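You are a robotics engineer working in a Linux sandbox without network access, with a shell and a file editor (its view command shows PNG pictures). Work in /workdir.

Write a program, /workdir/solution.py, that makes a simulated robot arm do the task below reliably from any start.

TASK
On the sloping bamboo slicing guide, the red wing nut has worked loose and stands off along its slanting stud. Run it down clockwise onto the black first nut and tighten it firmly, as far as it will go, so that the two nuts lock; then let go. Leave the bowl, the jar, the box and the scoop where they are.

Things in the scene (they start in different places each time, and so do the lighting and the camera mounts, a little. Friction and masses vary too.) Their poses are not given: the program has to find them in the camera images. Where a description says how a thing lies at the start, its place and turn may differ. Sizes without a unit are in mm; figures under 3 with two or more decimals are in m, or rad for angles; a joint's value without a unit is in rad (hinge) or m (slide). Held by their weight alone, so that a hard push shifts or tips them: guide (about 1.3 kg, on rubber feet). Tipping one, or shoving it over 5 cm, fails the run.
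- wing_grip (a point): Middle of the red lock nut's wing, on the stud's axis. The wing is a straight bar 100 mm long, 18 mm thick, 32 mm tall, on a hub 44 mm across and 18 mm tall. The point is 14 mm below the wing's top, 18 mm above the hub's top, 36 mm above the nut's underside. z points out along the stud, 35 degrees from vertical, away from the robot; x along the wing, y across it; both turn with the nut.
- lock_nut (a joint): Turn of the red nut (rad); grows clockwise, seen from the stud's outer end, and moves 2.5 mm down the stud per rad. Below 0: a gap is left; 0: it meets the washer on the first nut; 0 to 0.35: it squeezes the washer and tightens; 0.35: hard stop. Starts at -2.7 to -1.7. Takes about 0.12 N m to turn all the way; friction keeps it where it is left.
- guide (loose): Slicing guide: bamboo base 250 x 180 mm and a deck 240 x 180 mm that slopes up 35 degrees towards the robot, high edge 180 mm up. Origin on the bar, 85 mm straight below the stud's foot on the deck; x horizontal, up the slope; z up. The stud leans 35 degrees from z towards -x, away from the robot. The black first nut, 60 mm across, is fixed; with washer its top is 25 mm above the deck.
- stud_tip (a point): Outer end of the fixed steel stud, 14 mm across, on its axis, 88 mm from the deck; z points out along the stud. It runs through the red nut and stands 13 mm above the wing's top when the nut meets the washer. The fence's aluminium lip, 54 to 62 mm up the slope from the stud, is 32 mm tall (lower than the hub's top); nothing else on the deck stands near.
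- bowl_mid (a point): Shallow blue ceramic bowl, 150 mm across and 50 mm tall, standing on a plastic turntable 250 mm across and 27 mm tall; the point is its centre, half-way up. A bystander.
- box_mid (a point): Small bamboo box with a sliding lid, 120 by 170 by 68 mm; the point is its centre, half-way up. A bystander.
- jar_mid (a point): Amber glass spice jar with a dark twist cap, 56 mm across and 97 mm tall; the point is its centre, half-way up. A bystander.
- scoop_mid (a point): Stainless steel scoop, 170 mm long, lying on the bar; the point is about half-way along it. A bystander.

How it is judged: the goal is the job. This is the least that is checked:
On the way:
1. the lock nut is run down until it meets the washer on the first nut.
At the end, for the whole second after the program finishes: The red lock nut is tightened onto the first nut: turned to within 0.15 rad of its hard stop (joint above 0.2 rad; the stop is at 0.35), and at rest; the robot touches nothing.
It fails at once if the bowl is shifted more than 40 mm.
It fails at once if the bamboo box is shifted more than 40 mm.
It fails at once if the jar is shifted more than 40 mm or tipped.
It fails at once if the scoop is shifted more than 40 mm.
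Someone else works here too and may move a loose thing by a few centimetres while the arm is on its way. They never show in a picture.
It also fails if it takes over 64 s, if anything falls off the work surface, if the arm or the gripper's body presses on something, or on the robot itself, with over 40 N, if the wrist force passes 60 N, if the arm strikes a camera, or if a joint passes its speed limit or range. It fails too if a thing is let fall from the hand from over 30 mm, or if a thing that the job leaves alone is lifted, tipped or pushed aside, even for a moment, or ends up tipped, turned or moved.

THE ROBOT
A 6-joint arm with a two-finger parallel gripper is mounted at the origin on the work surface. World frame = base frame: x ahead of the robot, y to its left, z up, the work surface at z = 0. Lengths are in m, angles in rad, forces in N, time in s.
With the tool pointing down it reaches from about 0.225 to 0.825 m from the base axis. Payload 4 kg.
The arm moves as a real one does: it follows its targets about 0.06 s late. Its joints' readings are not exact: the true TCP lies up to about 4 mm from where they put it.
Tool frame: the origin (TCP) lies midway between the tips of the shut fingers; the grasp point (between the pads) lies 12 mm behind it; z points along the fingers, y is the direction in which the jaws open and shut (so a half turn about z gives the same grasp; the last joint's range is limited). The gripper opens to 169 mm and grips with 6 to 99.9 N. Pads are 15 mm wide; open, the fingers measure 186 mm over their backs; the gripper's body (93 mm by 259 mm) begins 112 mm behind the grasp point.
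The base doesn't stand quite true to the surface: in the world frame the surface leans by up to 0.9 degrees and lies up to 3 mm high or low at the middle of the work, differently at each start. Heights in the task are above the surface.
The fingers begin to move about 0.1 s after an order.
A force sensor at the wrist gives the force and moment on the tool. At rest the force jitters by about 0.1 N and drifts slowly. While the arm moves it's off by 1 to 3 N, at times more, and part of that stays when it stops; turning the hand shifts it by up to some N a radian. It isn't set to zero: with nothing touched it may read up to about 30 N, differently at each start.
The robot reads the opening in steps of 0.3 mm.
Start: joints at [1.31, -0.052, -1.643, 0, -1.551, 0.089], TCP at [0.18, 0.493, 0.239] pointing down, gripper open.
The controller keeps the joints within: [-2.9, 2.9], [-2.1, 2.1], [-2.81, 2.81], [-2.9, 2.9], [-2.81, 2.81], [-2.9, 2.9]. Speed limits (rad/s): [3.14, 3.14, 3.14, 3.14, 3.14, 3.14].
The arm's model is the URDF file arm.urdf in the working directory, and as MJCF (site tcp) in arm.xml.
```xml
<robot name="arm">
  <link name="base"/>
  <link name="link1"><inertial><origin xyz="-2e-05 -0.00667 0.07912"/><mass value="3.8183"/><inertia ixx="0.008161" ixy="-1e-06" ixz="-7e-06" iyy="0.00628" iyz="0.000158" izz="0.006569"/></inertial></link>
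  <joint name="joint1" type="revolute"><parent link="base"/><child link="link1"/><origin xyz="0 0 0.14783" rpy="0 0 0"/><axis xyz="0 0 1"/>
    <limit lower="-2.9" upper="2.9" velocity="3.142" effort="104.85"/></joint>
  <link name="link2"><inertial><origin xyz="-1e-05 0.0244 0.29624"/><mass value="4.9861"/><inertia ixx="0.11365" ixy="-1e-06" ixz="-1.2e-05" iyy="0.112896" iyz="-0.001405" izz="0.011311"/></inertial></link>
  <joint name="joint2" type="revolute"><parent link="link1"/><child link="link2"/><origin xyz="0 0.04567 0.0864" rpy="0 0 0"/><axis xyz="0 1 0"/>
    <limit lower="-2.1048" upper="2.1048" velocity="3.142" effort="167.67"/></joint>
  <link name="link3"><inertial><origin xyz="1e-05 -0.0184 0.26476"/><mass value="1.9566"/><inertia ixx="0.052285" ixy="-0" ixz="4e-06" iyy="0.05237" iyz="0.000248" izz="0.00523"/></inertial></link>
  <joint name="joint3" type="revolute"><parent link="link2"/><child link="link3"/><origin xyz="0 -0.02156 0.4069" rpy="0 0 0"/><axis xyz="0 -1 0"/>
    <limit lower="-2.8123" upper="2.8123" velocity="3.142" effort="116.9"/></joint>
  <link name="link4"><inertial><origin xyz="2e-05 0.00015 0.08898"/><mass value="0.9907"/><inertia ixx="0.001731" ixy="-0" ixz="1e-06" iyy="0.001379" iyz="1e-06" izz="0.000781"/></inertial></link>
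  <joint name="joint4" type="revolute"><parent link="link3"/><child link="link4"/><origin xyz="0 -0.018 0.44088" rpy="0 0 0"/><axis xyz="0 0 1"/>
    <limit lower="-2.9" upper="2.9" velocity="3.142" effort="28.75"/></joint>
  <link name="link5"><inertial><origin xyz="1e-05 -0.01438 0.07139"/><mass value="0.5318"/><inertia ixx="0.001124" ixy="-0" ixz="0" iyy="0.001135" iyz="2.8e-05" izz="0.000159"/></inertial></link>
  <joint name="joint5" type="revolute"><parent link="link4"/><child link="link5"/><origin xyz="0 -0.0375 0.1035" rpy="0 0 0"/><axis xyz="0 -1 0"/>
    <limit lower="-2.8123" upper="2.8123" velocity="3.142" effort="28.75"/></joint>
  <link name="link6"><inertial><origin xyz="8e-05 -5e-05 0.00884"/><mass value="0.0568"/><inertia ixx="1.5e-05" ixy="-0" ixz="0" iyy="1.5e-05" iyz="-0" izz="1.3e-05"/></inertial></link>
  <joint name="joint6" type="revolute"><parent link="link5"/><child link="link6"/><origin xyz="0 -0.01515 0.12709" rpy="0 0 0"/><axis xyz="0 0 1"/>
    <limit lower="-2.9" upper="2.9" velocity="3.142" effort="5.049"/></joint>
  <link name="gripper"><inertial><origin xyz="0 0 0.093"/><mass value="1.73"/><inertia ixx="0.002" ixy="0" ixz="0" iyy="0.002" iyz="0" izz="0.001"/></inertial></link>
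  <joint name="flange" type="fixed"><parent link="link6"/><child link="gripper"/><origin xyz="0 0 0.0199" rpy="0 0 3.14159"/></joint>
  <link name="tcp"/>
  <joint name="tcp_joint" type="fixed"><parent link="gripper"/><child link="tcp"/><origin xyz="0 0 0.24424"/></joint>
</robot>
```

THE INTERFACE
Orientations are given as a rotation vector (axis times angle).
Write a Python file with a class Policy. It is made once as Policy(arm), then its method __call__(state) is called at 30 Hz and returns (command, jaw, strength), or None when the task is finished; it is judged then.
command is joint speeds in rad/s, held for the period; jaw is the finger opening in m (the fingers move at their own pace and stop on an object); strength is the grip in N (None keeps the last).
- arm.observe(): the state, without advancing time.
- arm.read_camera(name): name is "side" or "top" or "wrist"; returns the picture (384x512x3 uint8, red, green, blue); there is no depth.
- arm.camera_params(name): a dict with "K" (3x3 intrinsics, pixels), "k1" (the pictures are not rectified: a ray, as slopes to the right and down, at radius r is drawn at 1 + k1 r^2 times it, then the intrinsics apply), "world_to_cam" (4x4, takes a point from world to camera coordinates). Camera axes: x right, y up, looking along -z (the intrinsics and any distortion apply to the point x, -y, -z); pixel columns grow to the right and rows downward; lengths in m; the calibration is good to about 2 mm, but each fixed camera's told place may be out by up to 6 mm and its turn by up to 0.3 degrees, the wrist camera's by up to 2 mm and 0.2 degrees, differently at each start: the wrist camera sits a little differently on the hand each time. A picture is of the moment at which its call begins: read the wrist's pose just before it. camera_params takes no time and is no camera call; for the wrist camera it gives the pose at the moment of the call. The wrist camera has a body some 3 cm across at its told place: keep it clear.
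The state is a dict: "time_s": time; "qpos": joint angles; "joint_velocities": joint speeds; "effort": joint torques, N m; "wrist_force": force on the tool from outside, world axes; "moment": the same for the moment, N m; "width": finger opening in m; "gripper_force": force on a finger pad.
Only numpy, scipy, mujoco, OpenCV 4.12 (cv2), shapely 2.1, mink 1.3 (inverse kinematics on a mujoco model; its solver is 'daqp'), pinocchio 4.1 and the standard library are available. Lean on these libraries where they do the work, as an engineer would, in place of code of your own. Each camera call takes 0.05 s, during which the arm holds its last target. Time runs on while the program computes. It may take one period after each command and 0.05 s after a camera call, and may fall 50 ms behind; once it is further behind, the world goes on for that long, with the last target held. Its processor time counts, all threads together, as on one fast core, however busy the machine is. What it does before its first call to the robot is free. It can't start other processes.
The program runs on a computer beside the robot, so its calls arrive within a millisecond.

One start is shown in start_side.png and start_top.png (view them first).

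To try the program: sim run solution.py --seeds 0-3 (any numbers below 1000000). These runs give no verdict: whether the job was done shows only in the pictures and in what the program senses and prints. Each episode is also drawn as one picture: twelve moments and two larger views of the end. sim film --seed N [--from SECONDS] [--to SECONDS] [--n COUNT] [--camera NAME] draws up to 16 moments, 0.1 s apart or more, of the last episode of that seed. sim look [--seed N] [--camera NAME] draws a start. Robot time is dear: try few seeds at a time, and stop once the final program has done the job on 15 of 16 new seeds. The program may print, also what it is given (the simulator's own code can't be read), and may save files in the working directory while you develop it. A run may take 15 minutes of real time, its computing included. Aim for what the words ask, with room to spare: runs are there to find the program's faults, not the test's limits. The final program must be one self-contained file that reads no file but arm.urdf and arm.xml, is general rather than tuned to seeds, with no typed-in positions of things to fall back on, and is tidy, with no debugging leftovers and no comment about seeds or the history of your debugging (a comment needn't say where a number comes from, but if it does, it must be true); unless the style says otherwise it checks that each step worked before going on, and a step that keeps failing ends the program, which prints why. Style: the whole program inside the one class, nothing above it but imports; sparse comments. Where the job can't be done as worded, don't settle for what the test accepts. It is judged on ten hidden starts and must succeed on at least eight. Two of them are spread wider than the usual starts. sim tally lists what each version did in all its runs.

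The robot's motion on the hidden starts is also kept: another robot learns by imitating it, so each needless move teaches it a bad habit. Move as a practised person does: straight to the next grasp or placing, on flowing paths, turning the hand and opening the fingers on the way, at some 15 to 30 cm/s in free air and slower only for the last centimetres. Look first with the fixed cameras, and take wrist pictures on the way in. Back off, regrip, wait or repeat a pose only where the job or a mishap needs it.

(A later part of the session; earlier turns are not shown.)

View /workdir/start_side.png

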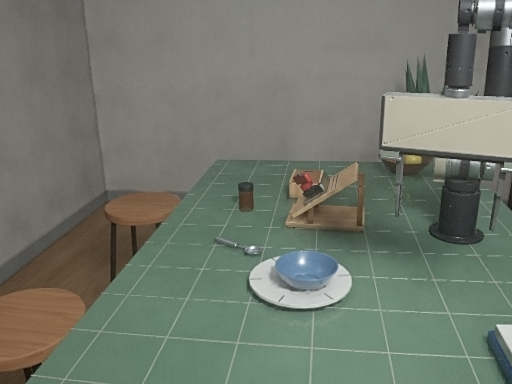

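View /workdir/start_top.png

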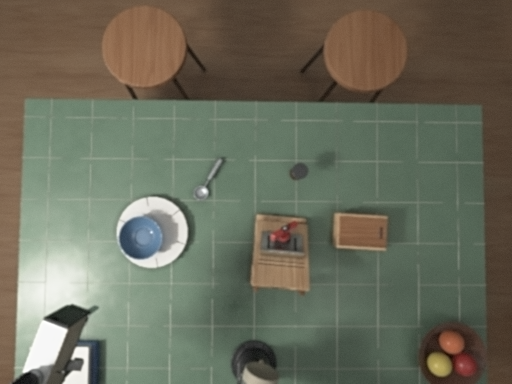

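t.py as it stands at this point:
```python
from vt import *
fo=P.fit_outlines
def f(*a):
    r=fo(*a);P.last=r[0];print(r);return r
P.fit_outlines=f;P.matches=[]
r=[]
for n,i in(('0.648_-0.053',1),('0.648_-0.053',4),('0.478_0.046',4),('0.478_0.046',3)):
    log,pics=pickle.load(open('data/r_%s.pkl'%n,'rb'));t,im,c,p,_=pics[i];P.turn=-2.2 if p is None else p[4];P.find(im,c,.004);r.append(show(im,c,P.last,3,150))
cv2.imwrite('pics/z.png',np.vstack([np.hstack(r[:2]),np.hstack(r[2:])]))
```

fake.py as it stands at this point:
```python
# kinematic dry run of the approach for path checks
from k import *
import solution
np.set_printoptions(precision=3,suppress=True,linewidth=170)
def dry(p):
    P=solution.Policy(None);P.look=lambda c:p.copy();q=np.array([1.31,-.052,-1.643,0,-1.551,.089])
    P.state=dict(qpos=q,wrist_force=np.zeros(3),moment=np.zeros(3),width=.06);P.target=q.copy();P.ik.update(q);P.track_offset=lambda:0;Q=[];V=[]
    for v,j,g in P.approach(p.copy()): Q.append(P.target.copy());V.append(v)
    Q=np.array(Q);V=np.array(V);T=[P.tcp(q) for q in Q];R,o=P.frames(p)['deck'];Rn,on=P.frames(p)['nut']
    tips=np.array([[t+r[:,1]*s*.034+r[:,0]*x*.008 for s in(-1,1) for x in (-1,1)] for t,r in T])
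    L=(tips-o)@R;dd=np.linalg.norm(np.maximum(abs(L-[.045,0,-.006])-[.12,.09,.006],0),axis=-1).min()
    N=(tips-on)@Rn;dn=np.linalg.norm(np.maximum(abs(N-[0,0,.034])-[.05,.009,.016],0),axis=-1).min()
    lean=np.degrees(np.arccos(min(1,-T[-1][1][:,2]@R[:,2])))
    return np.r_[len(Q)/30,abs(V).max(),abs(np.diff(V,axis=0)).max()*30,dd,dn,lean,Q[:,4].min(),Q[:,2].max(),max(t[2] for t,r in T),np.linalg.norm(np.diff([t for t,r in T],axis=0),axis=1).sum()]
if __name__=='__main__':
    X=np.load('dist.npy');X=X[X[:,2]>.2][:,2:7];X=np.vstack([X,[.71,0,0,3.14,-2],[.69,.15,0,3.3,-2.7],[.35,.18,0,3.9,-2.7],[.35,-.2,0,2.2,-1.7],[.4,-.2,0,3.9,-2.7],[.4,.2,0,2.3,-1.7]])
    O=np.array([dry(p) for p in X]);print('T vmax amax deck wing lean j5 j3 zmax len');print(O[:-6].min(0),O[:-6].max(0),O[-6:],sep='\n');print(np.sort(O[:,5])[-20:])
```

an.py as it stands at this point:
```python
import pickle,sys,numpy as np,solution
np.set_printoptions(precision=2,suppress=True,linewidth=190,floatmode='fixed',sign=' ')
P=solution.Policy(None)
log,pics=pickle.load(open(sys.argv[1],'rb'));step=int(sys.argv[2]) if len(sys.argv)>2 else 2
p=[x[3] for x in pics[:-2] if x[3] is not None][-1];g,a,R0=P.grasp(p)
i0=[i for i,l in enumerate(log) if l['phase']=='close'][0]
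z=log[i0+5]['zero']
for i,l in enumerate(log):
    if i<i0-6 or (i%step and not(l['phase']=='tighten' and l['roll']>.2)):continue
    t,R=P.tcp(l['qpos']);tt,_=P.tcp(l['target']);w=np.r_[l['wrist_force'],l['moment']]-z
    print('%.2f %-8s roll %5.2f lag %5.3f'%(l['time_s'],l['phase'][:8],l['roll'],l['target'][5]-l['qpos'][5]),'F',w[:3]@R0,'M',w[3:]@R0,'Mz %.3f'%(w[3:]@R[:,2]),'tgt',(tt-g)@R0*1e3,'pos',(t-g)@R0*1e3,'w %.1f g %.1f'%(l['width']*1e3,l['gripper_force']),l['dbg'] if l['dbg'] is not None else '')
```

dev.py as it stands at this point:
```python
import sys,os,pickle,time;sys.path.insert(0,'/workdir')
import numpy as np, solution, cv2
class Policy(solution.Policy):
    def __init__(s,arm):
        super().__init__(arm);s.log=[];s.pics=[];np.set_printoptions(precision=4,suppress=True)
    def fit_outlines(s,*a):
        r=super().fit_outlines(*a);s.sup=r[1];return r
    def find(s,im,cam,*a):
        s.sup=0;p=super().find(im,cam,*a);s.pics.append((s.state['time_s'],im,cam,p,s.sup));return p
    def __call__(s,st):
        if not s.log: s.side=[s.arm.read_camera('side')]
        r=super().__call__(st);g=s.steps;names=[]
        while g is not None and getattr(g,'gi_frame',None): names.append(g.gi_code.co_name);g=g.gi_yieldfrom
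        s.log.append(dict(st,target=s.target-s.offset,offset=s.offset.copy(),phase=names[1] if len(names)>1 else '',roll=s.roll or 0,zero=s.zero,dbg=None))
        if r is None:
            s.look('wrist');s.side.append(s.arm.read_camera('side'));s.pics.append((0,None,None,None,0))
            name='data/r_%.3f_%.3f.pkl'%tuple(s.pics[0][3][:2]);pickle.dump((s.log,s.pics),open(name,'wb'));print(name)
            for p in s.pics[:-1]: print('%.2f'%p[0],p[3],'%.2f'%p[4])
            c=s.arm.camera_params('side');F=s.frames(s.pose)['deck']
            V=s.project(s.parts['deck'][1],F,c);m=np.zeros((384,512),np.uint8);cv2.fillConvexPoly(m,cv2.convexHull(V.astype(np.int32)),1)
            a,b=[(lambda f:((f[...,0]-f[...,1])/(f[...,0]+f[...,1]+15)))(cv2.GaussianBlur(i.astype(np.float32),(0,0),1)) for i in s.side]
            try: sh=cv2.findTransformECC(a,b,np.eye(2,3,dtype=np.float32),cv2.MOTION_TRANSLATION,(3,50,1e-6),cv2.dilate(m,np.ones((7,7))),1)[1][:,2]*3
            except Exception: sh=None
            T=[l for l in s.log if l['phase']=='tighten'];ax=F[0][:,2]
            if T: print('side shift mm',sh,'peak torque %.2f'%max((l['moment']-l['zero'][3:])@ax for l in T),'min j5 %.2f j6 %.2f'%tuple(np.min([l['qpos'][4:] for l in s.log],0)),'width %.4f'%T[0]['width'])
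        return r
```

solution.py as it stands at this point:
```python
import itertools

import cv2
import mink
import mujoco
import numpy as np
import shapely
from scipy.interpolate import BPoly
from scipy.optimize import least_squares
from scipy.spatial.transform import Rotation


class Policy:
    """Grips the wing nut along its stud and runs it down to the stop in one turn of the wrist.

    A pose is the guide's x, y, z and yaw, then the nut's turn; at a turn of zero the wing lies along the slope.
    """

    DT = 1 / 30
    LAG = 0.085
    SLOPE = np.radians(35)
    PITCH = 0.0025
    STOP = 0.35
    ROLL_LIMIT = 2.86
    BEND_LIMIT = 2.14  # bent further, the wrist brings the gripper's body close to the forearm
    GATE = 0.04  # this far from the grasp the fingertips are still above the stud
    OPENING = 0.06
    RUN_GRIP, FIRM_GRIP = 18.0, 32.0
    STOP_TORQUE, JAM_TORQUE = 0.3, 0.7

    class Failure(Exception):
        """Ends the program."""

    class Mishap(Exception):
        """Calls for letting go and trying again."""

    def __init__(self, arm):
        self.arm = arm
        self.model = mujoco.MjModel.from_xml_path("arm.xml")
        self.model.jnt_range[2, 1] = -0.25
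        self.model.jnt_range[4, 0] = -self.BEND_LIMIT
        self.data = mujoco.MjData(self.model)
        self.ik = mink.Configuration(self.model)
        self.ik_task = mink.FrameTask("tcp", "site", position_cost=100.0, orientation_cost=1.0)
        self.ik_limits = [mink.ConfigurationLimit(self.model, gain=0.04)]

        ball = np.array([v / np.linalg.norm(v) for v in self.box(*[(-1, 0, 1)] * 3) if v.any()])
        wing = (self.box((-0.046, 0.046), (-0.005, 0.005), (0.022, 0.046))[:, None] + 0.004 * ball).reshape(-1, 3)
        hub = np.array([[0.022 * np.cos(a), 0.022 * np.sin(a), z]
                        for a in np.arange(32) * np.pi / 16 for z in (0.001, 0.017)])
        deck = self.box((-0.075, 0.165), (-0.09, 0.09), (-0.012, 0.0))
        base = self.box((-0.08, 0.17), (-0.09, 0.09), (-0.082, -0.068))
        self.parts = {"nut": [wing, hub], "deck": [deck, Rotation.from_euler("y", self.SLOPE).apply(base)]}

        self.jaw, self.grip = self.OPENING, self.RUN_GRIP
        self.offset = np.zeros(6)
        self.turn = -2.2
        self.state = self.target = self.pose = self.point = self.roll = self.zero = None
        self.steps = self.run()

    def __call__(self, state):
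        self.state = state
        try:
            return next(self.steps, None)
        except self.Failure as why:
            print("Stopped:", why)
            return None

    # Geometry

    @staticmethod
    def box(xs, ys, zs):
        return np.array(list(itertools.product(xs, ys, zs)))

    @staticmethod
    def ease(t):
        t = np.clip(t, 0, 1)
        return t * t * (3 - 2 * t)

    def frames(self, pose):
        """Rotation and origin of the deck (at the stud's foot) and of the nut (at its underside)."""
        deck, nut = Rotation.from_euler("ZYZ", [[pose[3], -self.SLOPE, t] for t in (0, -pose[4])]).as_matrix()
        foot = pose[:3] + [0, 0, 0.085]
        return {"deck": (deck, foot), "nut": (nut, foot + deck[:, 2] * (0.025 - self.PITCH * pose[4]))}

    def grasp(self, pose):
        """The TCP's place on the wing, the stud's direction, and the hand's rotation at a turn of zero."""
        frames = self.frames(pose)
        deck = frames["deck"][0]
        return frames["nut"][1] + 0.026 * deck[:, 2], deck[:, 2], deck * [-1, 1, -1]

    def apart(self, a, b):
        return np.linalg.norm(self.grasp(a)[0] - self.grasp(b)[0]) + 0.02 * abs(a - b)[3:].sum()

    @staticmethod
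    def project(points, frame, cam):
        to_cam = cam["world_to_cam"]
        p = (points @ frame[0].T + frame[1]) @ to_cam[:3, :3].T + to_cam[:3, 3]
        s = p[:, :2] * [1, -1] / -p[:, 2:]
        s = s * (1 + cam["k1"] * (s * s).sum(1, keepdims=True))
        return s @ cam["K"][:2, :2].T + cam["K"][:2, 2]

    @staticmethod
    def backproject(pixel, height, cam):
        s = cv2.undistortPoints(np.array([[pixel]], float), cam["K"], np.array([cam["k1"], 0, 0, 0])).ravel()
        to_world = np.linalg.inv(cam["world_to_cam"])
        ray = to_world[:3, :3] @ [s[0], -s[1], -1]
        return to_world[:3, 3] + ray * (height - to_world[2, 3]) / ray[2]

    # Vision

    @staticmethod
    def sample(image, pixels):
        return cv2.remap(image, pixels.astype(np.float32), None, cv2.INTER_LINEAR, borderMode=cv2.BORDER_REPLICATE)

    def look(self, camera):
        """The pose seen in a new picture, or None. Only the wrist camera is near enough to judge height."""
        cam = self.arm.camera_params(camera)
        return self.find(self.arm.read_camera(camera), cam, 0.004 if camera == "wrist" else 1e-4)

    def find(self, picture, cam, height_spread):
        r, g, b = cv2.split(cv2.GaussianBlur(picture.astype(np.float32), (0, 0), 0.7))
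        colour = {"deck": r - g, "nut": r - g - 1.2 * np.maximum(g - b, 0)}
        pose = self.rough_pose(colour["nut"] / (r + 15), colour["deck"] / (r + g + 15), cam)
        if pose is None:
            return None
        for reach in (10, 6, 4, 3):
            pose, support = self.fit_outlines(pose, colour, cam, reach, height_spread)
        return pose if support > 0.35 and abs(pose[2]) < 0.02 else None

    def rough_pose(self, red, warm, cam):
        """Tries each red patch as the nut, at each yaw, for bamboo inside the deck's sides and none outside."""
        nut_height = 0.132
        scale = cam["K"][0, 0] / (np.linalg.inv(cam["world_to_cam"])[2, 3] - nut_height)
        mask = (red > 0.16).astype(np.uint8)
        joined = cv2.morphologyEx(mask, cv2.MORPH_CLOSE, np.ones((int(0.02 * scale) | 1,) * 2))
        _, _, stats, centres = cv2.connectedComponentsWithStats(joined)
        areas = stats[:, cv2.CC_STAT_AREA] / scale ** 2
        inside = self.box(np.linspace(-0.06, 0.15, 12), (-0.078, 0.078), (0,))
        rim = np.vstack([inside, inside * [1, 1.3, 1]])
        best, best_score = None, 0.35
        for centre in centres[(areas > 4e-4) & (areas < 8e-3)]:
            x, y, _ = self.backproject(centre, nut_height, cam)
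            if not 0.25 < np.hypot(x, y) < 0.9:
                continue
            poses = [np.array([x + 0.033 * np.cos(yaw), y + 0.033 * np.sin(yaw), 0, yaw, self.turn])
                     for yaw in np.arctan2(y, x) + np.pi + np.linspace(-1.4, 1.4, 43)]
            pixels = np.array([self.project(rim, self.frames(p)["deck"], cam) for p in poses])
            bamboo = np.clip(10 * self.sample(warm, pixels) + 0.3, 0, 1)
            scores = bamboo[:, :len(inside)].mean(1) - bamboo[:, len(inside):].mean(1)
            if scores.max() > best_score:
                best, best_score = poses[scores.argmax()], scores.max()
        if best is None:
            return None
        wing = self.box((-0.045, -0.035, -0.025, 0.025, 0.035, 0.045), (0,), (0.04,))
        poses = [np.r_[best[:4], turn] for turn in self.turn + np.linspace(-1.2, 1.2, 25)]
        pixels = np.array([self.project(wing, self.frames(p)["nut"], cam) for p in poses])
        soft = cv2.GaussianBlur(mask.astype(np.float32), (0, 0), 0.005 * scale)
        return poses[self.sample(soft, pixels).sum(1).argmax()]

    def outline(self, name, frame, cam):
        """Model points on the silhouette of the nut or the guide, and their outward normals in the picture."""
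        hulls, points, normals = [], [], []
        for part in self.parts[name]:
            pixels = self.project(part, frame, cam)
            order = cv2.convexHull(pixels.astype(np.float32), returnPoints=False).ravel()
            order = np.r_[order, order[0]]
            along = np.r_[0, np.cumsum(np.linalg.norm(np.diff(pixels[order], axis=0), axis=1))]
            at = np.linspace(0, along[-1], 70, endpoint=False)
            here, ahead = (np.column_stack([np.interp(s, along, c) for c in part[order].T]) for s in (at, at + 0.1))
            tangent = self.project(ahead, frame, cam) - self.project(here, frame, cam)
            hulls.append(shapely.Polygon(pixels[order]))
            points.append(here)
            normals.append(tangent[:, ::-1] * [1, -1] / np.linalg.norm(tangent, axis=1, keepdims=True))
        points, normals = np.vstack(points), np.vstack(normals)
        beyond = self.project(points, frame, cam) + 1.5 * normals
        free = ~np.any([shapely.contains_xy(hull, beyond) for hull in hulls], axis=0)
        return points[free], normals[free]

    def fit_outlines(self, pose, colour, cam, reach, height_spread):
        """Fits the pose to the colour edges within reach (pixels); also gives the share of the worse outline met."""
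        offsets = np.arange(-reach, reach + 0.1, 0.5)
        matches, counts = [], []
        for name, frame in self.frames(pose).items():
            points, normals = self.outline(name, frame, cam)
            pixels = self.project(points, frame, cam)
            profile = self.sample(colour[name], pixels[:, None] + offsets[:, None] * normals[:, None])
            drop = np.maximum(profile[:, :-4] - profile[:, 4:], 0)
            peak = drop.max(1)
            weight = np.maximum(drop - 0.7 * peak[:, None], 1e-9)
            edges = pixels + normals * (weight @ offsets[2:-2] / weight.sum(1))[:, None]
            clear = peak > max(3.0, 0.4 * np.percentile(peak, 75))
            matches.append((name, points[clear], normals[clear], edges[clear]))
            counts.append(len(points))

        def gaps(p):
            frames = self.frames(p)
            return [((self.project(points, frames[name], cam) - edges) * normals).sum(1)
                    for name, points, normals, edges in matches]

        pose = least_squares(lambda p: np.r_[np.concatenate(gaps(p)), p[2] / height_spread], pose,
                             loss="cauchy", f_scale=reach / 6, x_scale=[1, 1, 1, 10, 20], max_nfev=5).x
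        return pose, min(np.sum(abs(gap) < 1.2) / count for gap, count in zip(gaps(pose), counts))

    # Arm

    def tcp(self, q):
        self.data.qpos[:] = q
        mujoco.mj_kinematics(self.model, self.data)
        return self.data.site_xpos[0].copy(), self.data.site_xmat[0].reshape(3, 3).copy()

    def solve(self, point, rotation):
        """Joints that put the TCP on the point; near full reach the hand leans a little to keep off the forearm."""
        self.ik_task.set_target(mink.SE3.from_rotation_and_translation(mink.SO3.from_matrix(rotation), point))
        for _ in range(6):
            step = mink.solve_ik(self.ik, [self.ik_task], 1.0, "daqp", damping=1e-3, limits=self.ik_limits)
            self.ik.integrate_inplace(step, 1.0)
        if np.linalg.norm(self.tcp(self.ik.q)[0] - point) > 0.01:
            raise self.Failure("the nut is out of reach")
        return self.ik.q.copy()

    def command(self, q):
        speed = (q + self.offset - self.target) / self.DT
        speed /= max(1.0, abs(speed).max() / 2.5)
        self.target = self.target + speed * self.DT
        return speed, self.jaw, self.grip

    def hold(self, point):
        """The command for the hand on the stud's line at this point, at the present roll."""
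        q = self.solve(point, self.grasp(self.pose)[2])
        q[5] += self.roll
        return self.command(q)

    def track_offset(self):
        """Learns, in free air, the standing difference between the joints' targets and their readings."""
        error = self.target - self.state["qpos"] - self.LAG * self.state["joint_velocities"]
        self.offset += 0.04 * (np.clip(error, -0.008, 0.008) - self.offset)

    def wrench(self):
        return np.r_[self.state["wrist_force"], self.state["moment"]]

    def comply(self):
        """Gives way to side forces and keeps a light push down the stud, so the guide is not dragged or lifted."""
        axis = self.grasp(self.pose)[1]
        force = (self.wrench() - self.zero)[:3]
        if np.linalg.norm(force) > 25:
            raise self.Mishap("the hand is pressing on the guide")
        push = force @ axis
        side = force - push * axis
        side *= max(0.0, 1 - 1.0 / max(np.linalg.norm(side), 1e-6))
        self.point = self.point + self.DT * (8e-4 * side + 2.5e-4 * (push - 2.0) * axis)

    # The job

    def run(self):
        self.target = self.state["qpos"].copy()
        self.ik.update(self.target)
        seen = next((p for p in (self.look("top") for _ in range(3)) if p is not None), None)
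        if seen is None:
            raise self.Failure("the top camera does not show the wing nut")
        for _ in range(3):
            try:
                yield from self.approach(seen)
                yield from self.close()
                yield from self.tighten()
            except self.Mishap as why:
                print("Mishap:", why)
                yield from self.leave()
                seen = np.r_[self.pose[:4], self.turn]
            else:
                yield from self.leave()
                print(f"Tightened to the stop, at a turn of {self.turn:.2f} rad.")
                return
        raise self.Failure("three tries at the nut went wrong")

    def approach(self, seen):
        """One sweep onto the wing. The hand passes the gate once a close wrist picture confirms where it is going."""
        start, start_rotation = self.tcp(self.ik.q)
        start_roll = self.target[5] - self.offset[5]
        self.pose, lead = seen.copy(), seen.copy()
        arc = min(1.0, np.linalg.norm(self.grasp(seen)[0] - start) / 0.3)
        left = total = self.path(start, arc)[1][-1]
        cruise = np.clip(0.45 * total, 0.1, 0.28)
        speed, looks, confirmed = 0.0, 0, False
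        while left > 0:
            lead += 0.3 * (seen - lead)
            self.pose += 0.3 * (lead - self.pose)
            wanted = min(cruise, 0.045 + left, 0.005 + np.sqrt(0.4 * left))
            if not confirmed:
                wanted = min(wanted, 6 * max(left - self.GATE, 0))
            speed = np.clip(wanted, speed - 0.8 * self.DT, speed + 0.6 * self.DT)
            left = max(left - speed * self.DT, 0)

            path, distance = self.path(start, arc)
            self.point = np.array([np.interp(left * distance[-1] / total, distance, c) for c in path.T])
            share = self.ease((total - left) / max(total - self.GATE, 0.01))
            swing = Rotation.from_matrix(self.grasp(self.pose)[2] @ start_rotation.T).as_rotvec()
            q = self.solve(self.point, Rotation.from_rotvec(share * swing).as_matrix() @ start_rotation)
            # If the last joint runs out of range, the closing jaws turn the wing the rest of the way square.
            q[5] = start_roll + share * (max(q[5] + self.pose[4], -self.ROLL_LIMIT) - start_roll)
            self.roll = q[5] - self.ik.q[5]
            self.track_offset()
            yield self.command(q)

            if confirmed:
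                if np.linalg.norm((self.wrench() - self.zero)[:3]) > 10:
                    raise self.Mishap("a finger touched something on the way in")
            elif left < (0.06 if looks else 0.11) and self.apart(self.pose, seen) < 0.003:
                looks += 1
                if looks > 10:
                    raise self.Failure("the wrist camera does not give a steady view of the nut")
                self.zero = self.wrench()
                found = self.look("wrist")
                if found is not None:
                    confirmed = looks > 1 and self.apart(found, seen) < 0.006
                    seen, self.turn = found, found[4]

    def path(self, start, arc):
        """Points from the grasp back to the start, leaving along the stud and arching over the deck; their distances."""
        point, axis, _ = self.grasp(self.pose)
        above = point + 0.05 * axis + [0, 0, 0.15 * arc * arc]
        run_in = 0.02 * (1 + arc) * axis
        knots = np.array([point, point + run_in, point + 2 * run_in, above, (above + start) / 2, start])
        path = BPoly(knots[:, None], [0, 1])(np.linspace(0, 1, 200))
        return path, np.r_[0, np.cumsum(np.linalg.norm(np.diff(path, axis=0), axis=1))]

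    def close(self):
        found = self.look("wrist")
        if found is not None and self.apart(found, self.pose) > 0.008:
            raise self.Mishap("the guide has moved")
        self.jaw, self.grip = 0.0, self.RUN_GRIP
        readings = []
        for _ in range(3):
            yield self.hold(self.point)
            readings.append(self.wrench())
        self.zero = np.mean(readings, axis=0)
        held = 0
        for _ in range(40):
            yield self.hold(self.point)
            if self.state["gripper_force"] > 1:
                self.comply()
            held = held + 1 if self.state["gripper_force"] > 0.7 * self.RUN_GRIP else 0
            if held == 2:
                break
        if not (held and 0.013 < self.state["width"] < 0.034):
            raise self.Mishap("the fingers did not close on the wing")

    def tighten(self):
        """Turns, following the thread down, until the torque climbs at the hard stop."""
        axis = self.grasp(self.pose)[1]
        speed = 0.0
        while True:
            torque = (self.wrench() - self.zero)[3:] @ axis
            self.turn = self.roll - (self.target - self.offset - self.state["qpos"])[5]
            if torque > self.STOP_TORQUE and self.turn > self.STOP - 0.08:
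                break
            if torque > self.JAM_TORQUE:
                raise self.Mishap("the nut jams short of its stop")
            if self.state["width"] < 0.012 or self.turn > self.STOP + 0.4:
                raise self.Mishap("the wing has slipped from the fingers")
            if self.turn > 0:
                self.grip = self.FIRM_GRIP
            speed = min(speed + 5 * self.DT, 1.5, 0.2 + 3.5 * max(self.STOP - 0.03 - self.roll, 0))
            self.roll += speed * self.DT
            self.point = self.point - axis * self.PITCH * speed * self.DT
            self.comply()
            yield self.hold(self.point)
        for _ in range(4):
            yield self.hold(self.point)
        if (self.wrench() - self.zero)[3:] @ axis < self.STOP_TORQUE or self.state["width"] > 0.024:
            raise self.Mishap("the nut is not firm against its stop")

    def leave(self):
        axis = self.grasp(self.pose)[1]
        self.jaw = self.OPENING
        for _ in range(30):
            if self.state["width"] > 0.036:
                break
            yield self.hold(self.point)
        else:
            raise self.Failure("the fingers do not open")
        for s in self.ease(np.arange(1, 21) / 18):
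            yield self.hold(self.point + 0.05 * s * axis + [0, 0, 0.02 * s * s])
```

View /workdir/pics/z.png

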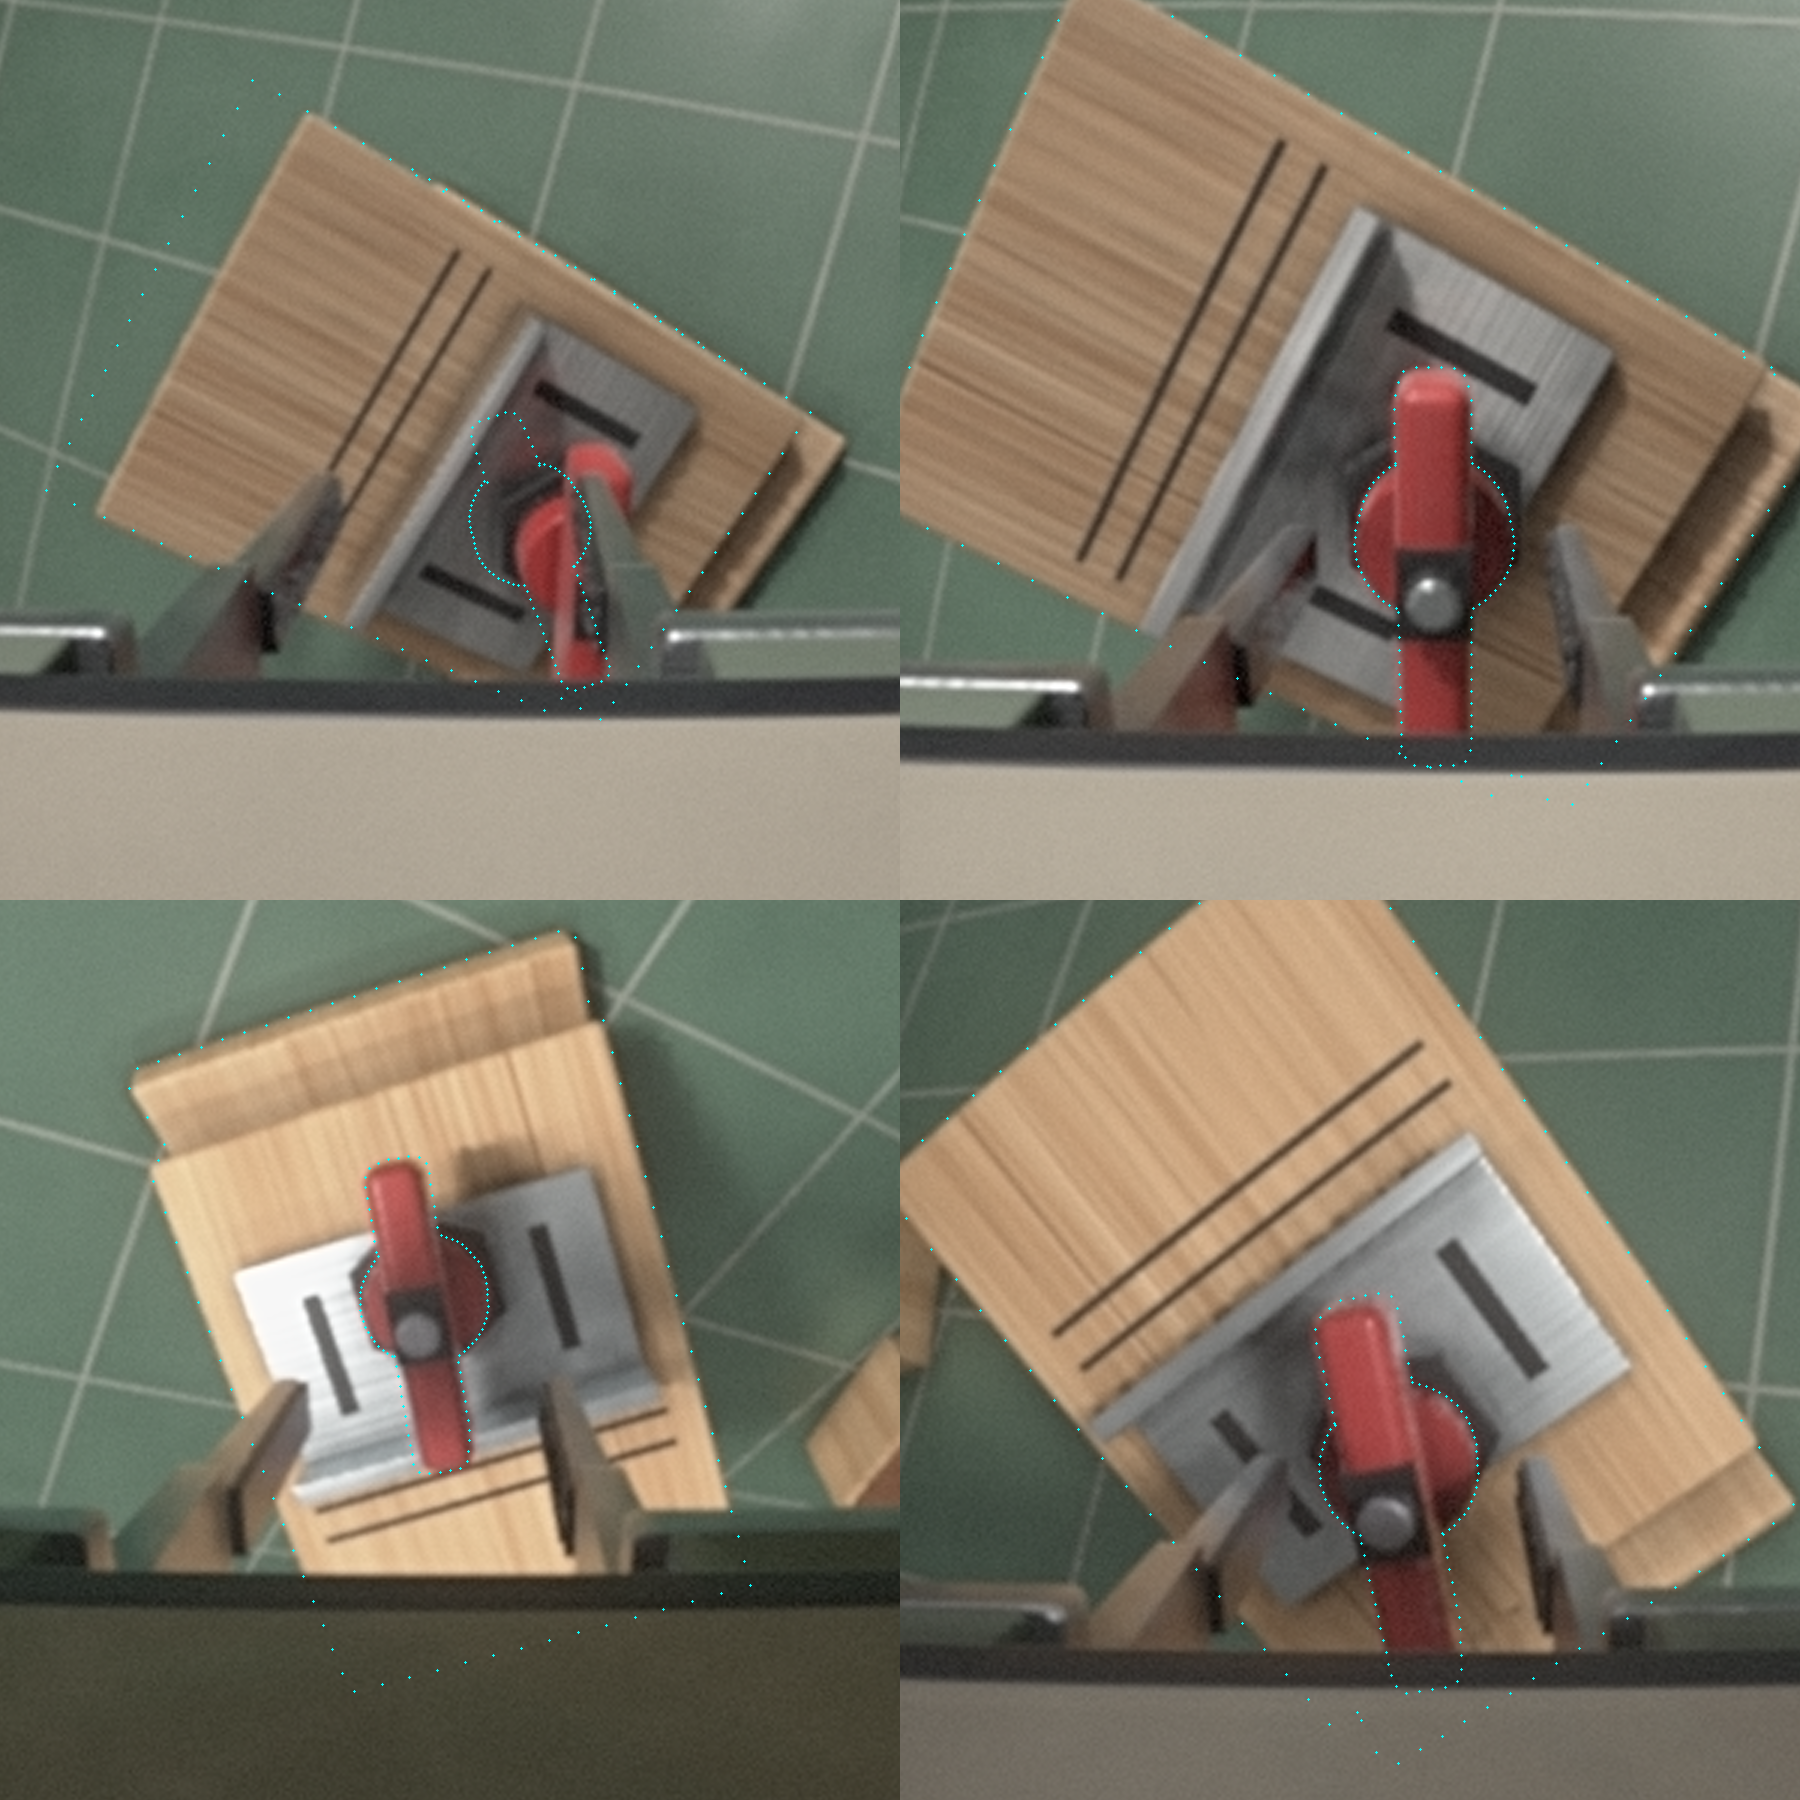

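```bash
cd /workdir; cat > t.py <<'E'
import pickle,numpy as np
np.set_printoptions(precision=1,suppress=True,linewidth=190,floatmode='fixed',sign=' ')
for f in('0.648_-0.053','0.478_0.046'):
    log,p=pickle.load(open('data/r_%s.pkl'%f,'rb'))
    for i,l in enumerate(log):
        if i%5 or i==0 or l['phase'] not in('approach','close'):continue
        T=log[i-1]['target']+log[i-1]['offset'];v=l['joint_velocities']
        print('%.2f'%l['time_s'],l['phase'][:2],'err',1e3*(T-l['qpos']-.085*v),'off',1e3*l['offset'],'v',v*100)
E
python t.py
```

```text
0.27 ap err [-0.1  2.4 -1.1  0.0  0.4  9.2] off [-0.5  0.2 -0.3  0.0 -0.1  0.3] v [-14.5  -8.6  -5.7   0.1  -3.2  -9.9]
0.43 ap err [ 6.9  5.2  1.5  3.6  3.1  3.8] off [ 0.3  0.9 -0.1  0.4  0.3  0.6] v [-32.2 -15.6 -11.3  -0.1  -7.3  -9.1]
0.60 ap err [ 15.0   6.1   0.8   3.3   5.5   8.1] off [ 1.7  1.8  0.1  1.1  1.1  1.7] v [-54.0 -14.9  -7.9   6.2 -14.6 -30.9]
0.77 ap err [18.3  3.1 -0.2  2.6  7.1 14.1] off [ 2.9  2.3 -0.0  1.4  2.1  2.8] v [-61.0  -3.9  -0.1   9.1 -19.4 -56.3]
0.93 ap err [20.1  1.9 -1.5  2.4  8.7 21.0] off [ 3.8  2.3  0.1  1.6  3.2  3.8] v [-64.9   7.0  12.5   9.7 -23.2 -76.1]
1.10 ap err [20.7 -1.9 -4.2  2.0  9.7 26.3] off [ 4.6  1.8 -0.5  1.7  4.1  4.6] v [-66.6  19.1  21.2  10.0 -26.4 -91.6]
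1.27 ap err [20.7 -5.3 -7.0  2.7 10.4 30.3] off [ 5.2  0.7 -1.5  1.9  4.8  5.2] v [ -66.3   29.1   29.4    8.7  -28.7 -102.9]
1.43 ap err [20.1 -8.3 -9.8  3.0 10.9 32.3] off [ 5.7 -0.7 -2.7  2.0  5.4  5.7] v [ -64.5   37.7   37.5    7.6  -30.5 -108.7]
1.60 ap err [ 19.2 -10.9 -12.6   3.4  11.3  33.0] off [ 6.2 -2.1 -3.7  2.3  5.9  6.1] v [ -61.5   45.3   45.5    6.6  -32.1 -109.9]
1.77 ap err [ 17.9 -13.1 -15.1   3.7  11.7  32.5] off [ 6.5 -3.2 -4.5  2.5  6.3  6.5] v [ -57.7   51.5   53.0    5.9  -33.6 -106.6]
1.93 ap err [ 16.4 -15.2 -17.6   3.8  12.0  34.0] off [ 6.8 -4.1 -5.1  2.7  6.6  6.8] v [ -53.4   57.3   60.7    5.6  -34.8 -100.9]
2.10 ap err [ 15.1 -16.6 -20.3   3.7  12.3  31.0] off [ 7.0 -4.8 -5.7  2.9  6.8  7.0] v [-49.2  61.7  68.7   5.7 -36.0 -87.8]
2.27 ap err [ 13.4 -18.2 -23.3   3.6  12.7  27.6] off [ 7.2 -5.4 -6.1  3.0  7.1  7.2] v [-44.4  66.7  77.9   5.8 -37.5 -75.3]
2.43 ap err [ 12.4 -15.0 -20.1   4.4   6.5  23.0] off [ 7.3 -5.9 -6.4  3.2  7.2  7.3] v [-40.1  51.7  66.0   3.6 -17.3 -62.4]
2.60 ap err [ 13.5 -11.5 -17.5   5.0   2.0  18.8] off [ 7.5 -6.3 -6.7  3.5  6.5  7.5] v [-36.3  43.7  58.2   1.7  -5.3 -49.2]
2.77 ap err [ 11.0  -9.4 -15.0   5.7   0.8  15.1] off [ 7.6 -6.6 -7.0  3.9  5.5  7.6] v [-25.5  38.7  50.4   0.1  -2.0 -36.1]
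2.93 ap err [  8.7  -8.4 -12.5   4.1   0.5  10.1] off [ 7.6 -6.8 -7.2  4.1  4.6  7.6] v [-18.8  35.7  43.2  -0.0  -0.9 -24.1]
3.10 ap err [ 6.8 -7.3 -9.9  3.7  0.6  7.8] off [ 7.6 -7.0 -7.3  3.9  3.8  7.7] v [-13.5  32.5  35.5  -2.3  -0.8 -17.4]
3.32 ap err [  0.7  -8.2 -10.2   5.0   1.5  12.6] off [ 6.0 -6.5 -7.2  3.8  3.5  6.7] v [-10.7  30.1  26.6  -4.6  -0.2 -21.7]
3.48 ap err [ 5.3 -8.5 -7.3  5.8  0.9  4.4] off [ 5.5 -6.8 -7.3  4.0  3.1  6.5] v [-8.5 23.6 15.0 -3.7 -0.1 -7.8]
3.70 ap err [-3.4 -5.5 -8.0  4.5  1.8 -0.7] off [ 4.4 -6.5 -7.1  4.0  2.9  5.6] v [ 0.5 17.9 15.4 -0.2  0.3  7.6]
3.92 ap err [-0.9 -0.4 -3.9  5.0  2.0  0.0] off [ 3.0 -6.2 -6.8  4.2  2.8  4.4] v [-2.7  3.3  4.6  0.5 -0.1  3.9]
4.08 ap err [ 0.2 -4.1 -5.8  4.0  1.5 -1.3] off [ 2.4 -5.5 -6.5  4.2  2.6  3.3] v [-1.1 10.4 -1.2  0.3  0.2  5.0]
4.25 ap err [ 0.8 -2.3 -1.4  3.7  1.5 -0.1] off [ 2.1 -5.0 -5.8  4.2  2.4  2.6] v [ 0.0  5.0 -8.9  0.4  0.0  1.1]
4.42 ap err [-0.1 -1.0  0.2  3.7  1.4  0.3] off [ 1.8 -4.4 -4.8  4.1  2.2  2.2] v [ 1.1  2.5 -9.0  0.2 -0.2 -0.1]
4.58 ap err [-2.7 -1.1  0.2  3.4  1.6 -0.4] off [ 1.2 -3.7 -3.9  4.0  2.0  1.7] v [ 1.9  2.1 -6.0  0.4 -0.6 -0.2]
4.80 cl err [-3.2 -0.3 -2.1  3.5  1.6  0.3] off [ 1.2 -3.7 -3.9  4.0  2.0  1.7] v [-0.2 -0.1  0.0 -0.2  0.1 -0.2]
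4.97 cl err [-3.6 -0.4 -2.2  3.0  0.1 -0.5] off [ 1.2 -3.7 -3.9  4.0  2.0  1.7] v [-0.1  0.0  0.1  0.4  1.8  0.9]
0.27 ap err [ 1.0  2.4 -1.1  0.1  0.6 -4.2] off [-0.3  0.2 -0.3 -0.0 -0.1  0.1] v [-13.0  -9.0  -5.6   0.1  -4.1   5.1]
0.43 ap err [ 8.2  5.2  0.7  2.4  4.6  4.2] off [ 0.7  0.9 -0.2  0.3  0.5  0.0] v [-30.7 -14.8  -8.7   0.2 -11.8 -24.2]
0.60 ap err [15.2  4.6 -1.5  4.7  9.3 22.0] off [ 2.1  1.7 -0.2  1.1  1.7  1.5] v [-49.5  -9.3  -0.8   2.2 -25.2 -79.7]
0.77 ap err [17.8  2.8 -0.7  4.9 12.4 39.8] off [ 3.2  2.0 -0.0  1.7  2.8  2.7] v [ -53.8    3.7   11.0    1.5  -33.1 -131.1]
0.93 ap err [18.2 -1.5 -4.3  3.7 13.3 53.7] off [ 4.1  1.6 -0.6  2.3  3.8  3.7] v [ -54.2   18.4   20.8   -0.1  -36.9 -171.8]
1.10 ap err [17.8 -5.2 -6.5  4.5 13.6 61.5] off [ 4.8  0.6 -1.5  2.5  4.6  4.5] v [ -53.0   29.0   27.4   -6.5  -38.3 -193.5]
1.27 ap err [17.1 -7.9 -8.3  6.2 13.2 66.7] off [ 5.4 -0.7 -2.6  3.1  5.2  5.1] v [ -50.8   36.8   32.2  -11.3  -37.4 -208.1]
1.43 ap err [16.4 -9.8 -9.4  7.5 12.1 68.5] off [ 5.9 -2.1 -3.6  3.8  5.7  5.6] v [ -48.4   42.3   35.0  -15.4  -34.3 -212.1]
1.60 ap err [ 15.4 -11.4  -9.8   8.8  10.3  73.9] off [ 6.3 -3.2 -4.4  4.6  6.1  6.1] v [ -45.5   46.1   36.0  -19.3  -29.1 -209.8]
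1.77 ap err [ 14.6 -12.2  -9.7   9.7   7.7  67.6] off [ 6.6 -4.1 -5.1  5.2  6.5  6.4] v [ -42.2   47.1   34.6  -21.5  -21.2 -186.4]
1.93 ap err [ 15.8 -10.0  -6.8   8.8   4.1  49.4] off [ 6.8 -4.8 -5.6  5.7  6.3  6.7] v [ -35.8   39.4   25.8  -18.7  -10.4 -135.4]
2.10 ap err [12.6 -7.2 -3.6  7.9  0.6 35.2] off [ 7.1 -5.3 -5.4  6.1  5.5  7.0] v [-25.6  31.0  16.2 -15.1  -0.6 -93.4]
2.27 ap err [10.1 -4.5 -0.2  6.0  1.7 24.2] off [ 7.2 -5.4 -4.7  6.2  5.0  7.2] v [-18.4  23.0   6.0 -10.4   7.1 -61.0]
2.48 ap err [ 3.9 -2.4 -3.0  4.0 -1.8 20.4] off [ 6.3 -4.5 -4.0  5.7  4.3  6.5] v [-12.7  16.2  -0.5  -4.5  14.8 -45.0]
2.65 ap err [ 5.8 -1.3  1.0  3.6 -3.0  8.1] off [ 6.1 -4.0 -3.4  5.3  3.1  6.8] v [ -9.2   9.2 -12.1  -2.0  16.3 -18.6]
2.87 ap err [-4.5  0.6  1.6  3.8 -3.3  2.7] off [ 5.1 -3.2 -2.7  5.1  2.2  6.2] v [  1.0   1.6 -15.5  -0.8  16.7  -6.6]
3.03 ap err [-0.3 -1.4  4.2  3.7 -3.7  0.6] off [ 4.0 -2.7 -1.4  4.8  1.1  5.4] v [ -3.9   0.1 -17.9  -0.8  15.6  -0.8]
3.20 ap err [ 0.2 -1.9  3.9  3.5 -2.8  0.3] off [ 3.3 -2.7 -0.4  4.6  0.3  4.5] v [ -2.8  -3.5 -16.2  -0.5  12.8  -0.5]
3.37 ap err [ 0.5  0.1  3.0  3.6 -2.1 -0.0] off [ 2.7 -2.3  0.3  4.4 -0.2  3.7] v [ -2.2  -4.5 -14.3  -0.3  10.8  -0.3]
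3.53 ap err [ 0.4  0.9  2.5  3.7 -1.7 -0.0] off [ 2.3 -1.7  0.7  4.3 -0.5  3.0] v [ -1.7  -3.6 -12.4  -0.4   9.1  -0.2]
3.75 cl err [ 0.1  0.2 -2.0  3.6  1.4 -0.1] off [ 2.2 -1.5  0.8  4.2 -0.6  2.8] v [-0.2 -0.4  0.1 -0.1  0.3  0.0]
3.92 cl err [-0.0  0.2 -1.9  3.4  1.7 -0.0] off [ 2.2 -1.5  0.8  4.2 -0.6  2.8] v [-0.1 -0.0  0.0  0.1 -0.1 -0.1]
```

```bash
cd /workdir; python - <<'E'
s=open('solution.py').read()
def rep(a,b):
    global s
    assert s.count(a)==1,a
    s=s.replace(a,b)
rep("LAG = 0.085","LAG = 0.054")
rep("self.offset += 0.04 *","self.offset += 0.06 *")
rep("    OPENING = 0.06\n","    WIDE, NARROW = 0.13, 0.06\n")
rep("STOP_TORQUE, JAM_TORQUE = 0.3, 0.7","STOP_RISE, JAM_RISE = 0.28, 0.5")
rep("self.jaw, self.grip = self.OPENING, self.RUN_GRIP","self.jaw, self.grip = self.WIDE, self.RUN_GRIP")
rep("        self.jaw = self.OPENING\n","        self.jaw = self.NARROW\n")
rep("""                found = self.look("wrist")
                if found is not None:
                    confirmed""","""                self.jaw = self.NARROW
                found = self.look("wrist")
                if found is not None:
                    confirmed""")
rep("        self.data = mujoco.MjData","        self.model.site(\"tcp\").pos[2] -= 0.012  # steer the point between the pads\n        self.data = mujoco.MjData")
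rep("The TCP's place on the wing","The pads' place on the wing")
rep("Joints that put the TCP on","Joints that put the pads on")
rep("+ 0.026 * deck","+ 0.038 * deck")
rep("8e-4 * side","1.2e-3 * side")
rep("def tcp(","def hand(")
s=s.replace("self.tcp(","self.hand(")
rep("# If the last joint runs out of range, the closing jaws turn the wing the rest of the way square.","# If the last joint runs out of range, the wing is gripped a little askew.")
rep(s[s.index("        for _ in range(3):\n            try:"):s.index("    def approach")],'''        for _ in range(3):
            try:
                yield from self.approach(seen)
                yield from self.close()
                yield from self.tighten()
                felt_stop = True
            except self.Mishap as why:
                print("Mishap:", why)
                felt_stop = False
            yield from self.leave()
            seen = self.look("wrist")
            if seen is None:
                seen = np.r_[self.pose[:4], self.turn]
            self.turn = seen[4]
            if felt_stop and self.turn > self.STOP - 0.07:
                print(f"The nut is tight against its stop (turn {self.turn:.2f} rad).")
                return
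        raise self.Failure("the nut is not tight after three tries")

''')
rep(s[s.index("    def tighten"):s.index("    def leave")],'''    def tighten(self):
        """Turns, following the thread down, until the torque climbs at the hard stop.

        The sensor's zero wanders as the hand rolls, so only the rise over the last bit of the turn counts.
        """
        axis = self.grasp(self.pose)[1]
        first_skew = max(self.roll - self.pose[4], 0)
        speed, rolls, torques = 0.0, [], []
        while True:
            skew = np.clip(self.state["width"] / 0.018 - 1, 0, first_skew)
            self.turn = self.roll - skew - self.LAG * speed
            rolls.append(self.roll)
            torques.append(self.state["moment"] @ axis)
            running = np.interp(self.roll - 0.08, rolls, torques)
            if torques[-1] - running > self.STOP_RISE and self.turn > self.STOP - 0.1:
                break
            if torques[-1] - running > self.JAM_RISE:
                raise self.Mishap("the nut jams short of its stop")
            if self.state["width"] < 0.012 or self.turn > self.STOP + 0.35:
                raise self.Mishap("the wing has slipped in the fingers")
            if self.turn > -0.1:
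                self.grip = self.FIRM_GRIP
            speed = min(speed + 5 * self.DT, 1.5, 0.2 + 4 * max(self.STOP - 0.02 - self.roll + skew, 0))
            self.roll += speed * self.DT
            self.point = self.point - axis * self.PITCH * speed * self.DT
            self.comply()
            yield self.hold(self.point)
        for _ in range(3):
            yield self.hold(self.point)
        if self.state["moment"] @ axis - running < self.STOP_RISE:
            raise self.Mishap("the nut is not firm against its stop")

''')
open('solution.py','w').write(s)
s=open('fake.py').read().replace("P.tcp(","P.hand(").replace("Q=[];V=[]","Q=[];V=[];J=[];w=.169").replace("V.append(v)","V.append(v);J.append(j)").replace("t+r[:,1]*s*.034+","t+.012*r[:,2]+r[:,1]*s*(w/2+.008)+").replace("for t,r in T])\n    L","for (t,r),w in zip(T,W)])\n    L").replace("    tips=","    W=[]\n    for j in [.169]*3+J: w=max(j,w-.007);W.append(w)\n    tips=")
open('fake.py','w').write(s)
s=open('an.py').read().replace("P.tcp(","P.hand(").replace("pics[:-2] if x[3] is not None][-1]","pics if x[3] is not None and x[3][4]<-1][-1]");open('an.py','w').write(s)
s=open('dev.py').read().replace("s.look('wrist');","").replace("'peak torque %.2f'%max((l['moment']-l['zero'][3:])@ax for l in T)","'rise %.2f'%((T[-1]['moment']-T[-14]['moment'])@ax),'hand turn %.2f'%s.roll");open('dev.py','w').write(s)
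E
python fake.py;  sim run dev.py --seeds 110,196,218,20
```

```text
T vmax amax deck wing lean j5 j3 zmax len
[ 3.333  0.875  1.862  0.053  0.024  0.    -2.14  -1.572  0.282  0.557]
[ 4.5    2.128  5.93   0.058  0.029  5.739 -1.976 -0.396  0.284  0.911]
[[ 4.267  1.094  2.919  0.049  0.026 10.367 -2.14  -0.255  0.283  0.851]
 [ 3.9    1.625  3.275  0.054  0.028 10.069 -2.14  -0.259  0.284  0.747]
 [ 3.133  2.147  4.831  0.058  0.029  0.    -2.016 -1.398  0.284  0.446]
 [ 4.267  1.019  1.538  0.055  0.027  0.    -2.018 -1.437  0.282  0.852]
 [ 4.033  1.666  2.96   0.058  0.02   0.    -1.934 -1.642  0.284  0.783]
 [ 3.267  0.886  2.768  0.055  0.027  0.    -1.854 -1.58   0.282  0.527]]
[ 0.     0.     0.     0.     0.     0.419  0.672  1.107  1.114  1.14   1.715  1.797  2.652  3.42   3.46   3.777  5.455  5.739 10.069 10.367]
seed 110: ran (9.75 s, 0.1 s of it while the program computed)
  peaks (forces smoothed over 0.04 s; joint_speed as a share of its limit): {'wrist_N': 8.46, 'joint_speed': 0.48}
  printed:
    The nut is tight against its stop (turn 0.37 rad).
    data/r_0.648_-0.053.pkl
    0.00 [ 0.6478 -0.0527  0.      2.8518 -2.1231] 0.91
    3.13 [ 0.6575 -0.0533 -0.0013  2.8417 -2.1101] 0.61
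    3.55 [ 0.6567 -0.0531 -0.0028  2.8434 -2.1043] 0.74
    4.47 [ 0.6566 -0.0533 -0.0033  2.843  -2.082 ] 0.69
    8.25 [ 0.6541 -0.0485 -0.0049  2.8384  0.3731] 0.56
    side shift mm [-0.1618  0.0088] rise 0.37 hand turn 0.40 min j5 -2.14 j6 -1.85 width 0.0184
seed 196: ran (9.52 s)
  peaks (forces smoothed over 0.04 s; joint_speed as a share of its limit): {'wrist_N': 5.44, 'joint_speed': 0.67}
  printed:
    The nut is tight against its stop (turn 0.32 rad).
    data/r_0.478_0.046.pkl
    0.00 [ 0.4779  0.0462  0.      3.8933 -2.7241] 0.87
    2.30 [ 0.4747  0.0508 -0.0024  3.8799 -2.7058] 0.76
    2.72 [ 0.4743  0.05   -0.0036  3.88   -2.6862] 0.78
    3.63 [ 0.4751  0.05   -0.0038  3.8751 -2.6822] 0.58
    8.12 [ 0.4738  0.0492 -0.0004  3.8869  0.3201] 0.70
    side shift mm [-0.043  -0.0349] rise 0.37 hand turn 0.56 min j5 -2.02 j6 -2.86 width 0.0198
seed 218: ran (9.47 s, 0.06 s of it while the program computed)
  peaks (forces smoothed over 0.04 s; joint_speed as a share of its limit): {'wrist_N': 4.9, 'joint_speed': 0.57}
  printed:
    The nut is tight against its stop (turn 0.36 rad).
    data/r_0.604_0.094.pkl
    0.00 [ 0.6043  0.0944  0.      3.5302 -2.5874] 0.83
    2.57 [ 0.6021  0.0975 -0.0034  3.5227 -2.5599] 0.69
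    3.02 [ 0.6019  0.0977 -0.0039  3.5228 -2.5634] 0.74
    3.93 [ 0.6029  0.0975 -0.0031  3.5163 -2.5607] 0.51
    8.02 [ 0.5994  0.0966 -0.0073  3.5226  0.3644] 0.53
    side shift mm [0.0745 0.031 ] rise 0.40 hand turn 0.40 min j5 -2.14 j6 -2.68 width 0.0179
seed 20: ran (9.02 s, 0.07 s of it while the program computed)
  peaks (forces smoothed over 0.04 s; joint_speed as a share of its limit): {'wrist_N': 5.67, 'joint_speed': 0.48}
  printed:
    The nut is tight against its stop (turn 0.37 rad).
    data/r_0.520_0.050.pkl
    0.00 [ 0.5199  0.0503  0.      3.417  -2.1212] 0.92
    2.47 [ 0.5184  0.0524 -0.0032  3.4158 -2.0767] 0.73
    2.92 [ 0.5183  0.0537 -0.0025  3.4049 -2.0828] 0.78
    3.83 [ 0.5184  0.0537 -0.0029  3.4048 -2.0716] 0.72
    7.55 [ 0.517   0.0554 -0.0034  3.4112  0.3689] 0.64
    side shift mm [ 0.29   -0.1356] rise 0.46 hand turn 0.39 min j5 -2.13 j6 -2.13 width 0.0179
seed 20 drawn, picture: /workdir/pics/film_32_20.png
seed 110 drawn, picture: /workdir/pics/film_32_110.png
seed 196 drawn, picture: /workdir/pics/film_32_196.png
seed 218 drawn, picture: /workdir/pics/film_32_218.png
4 run
```

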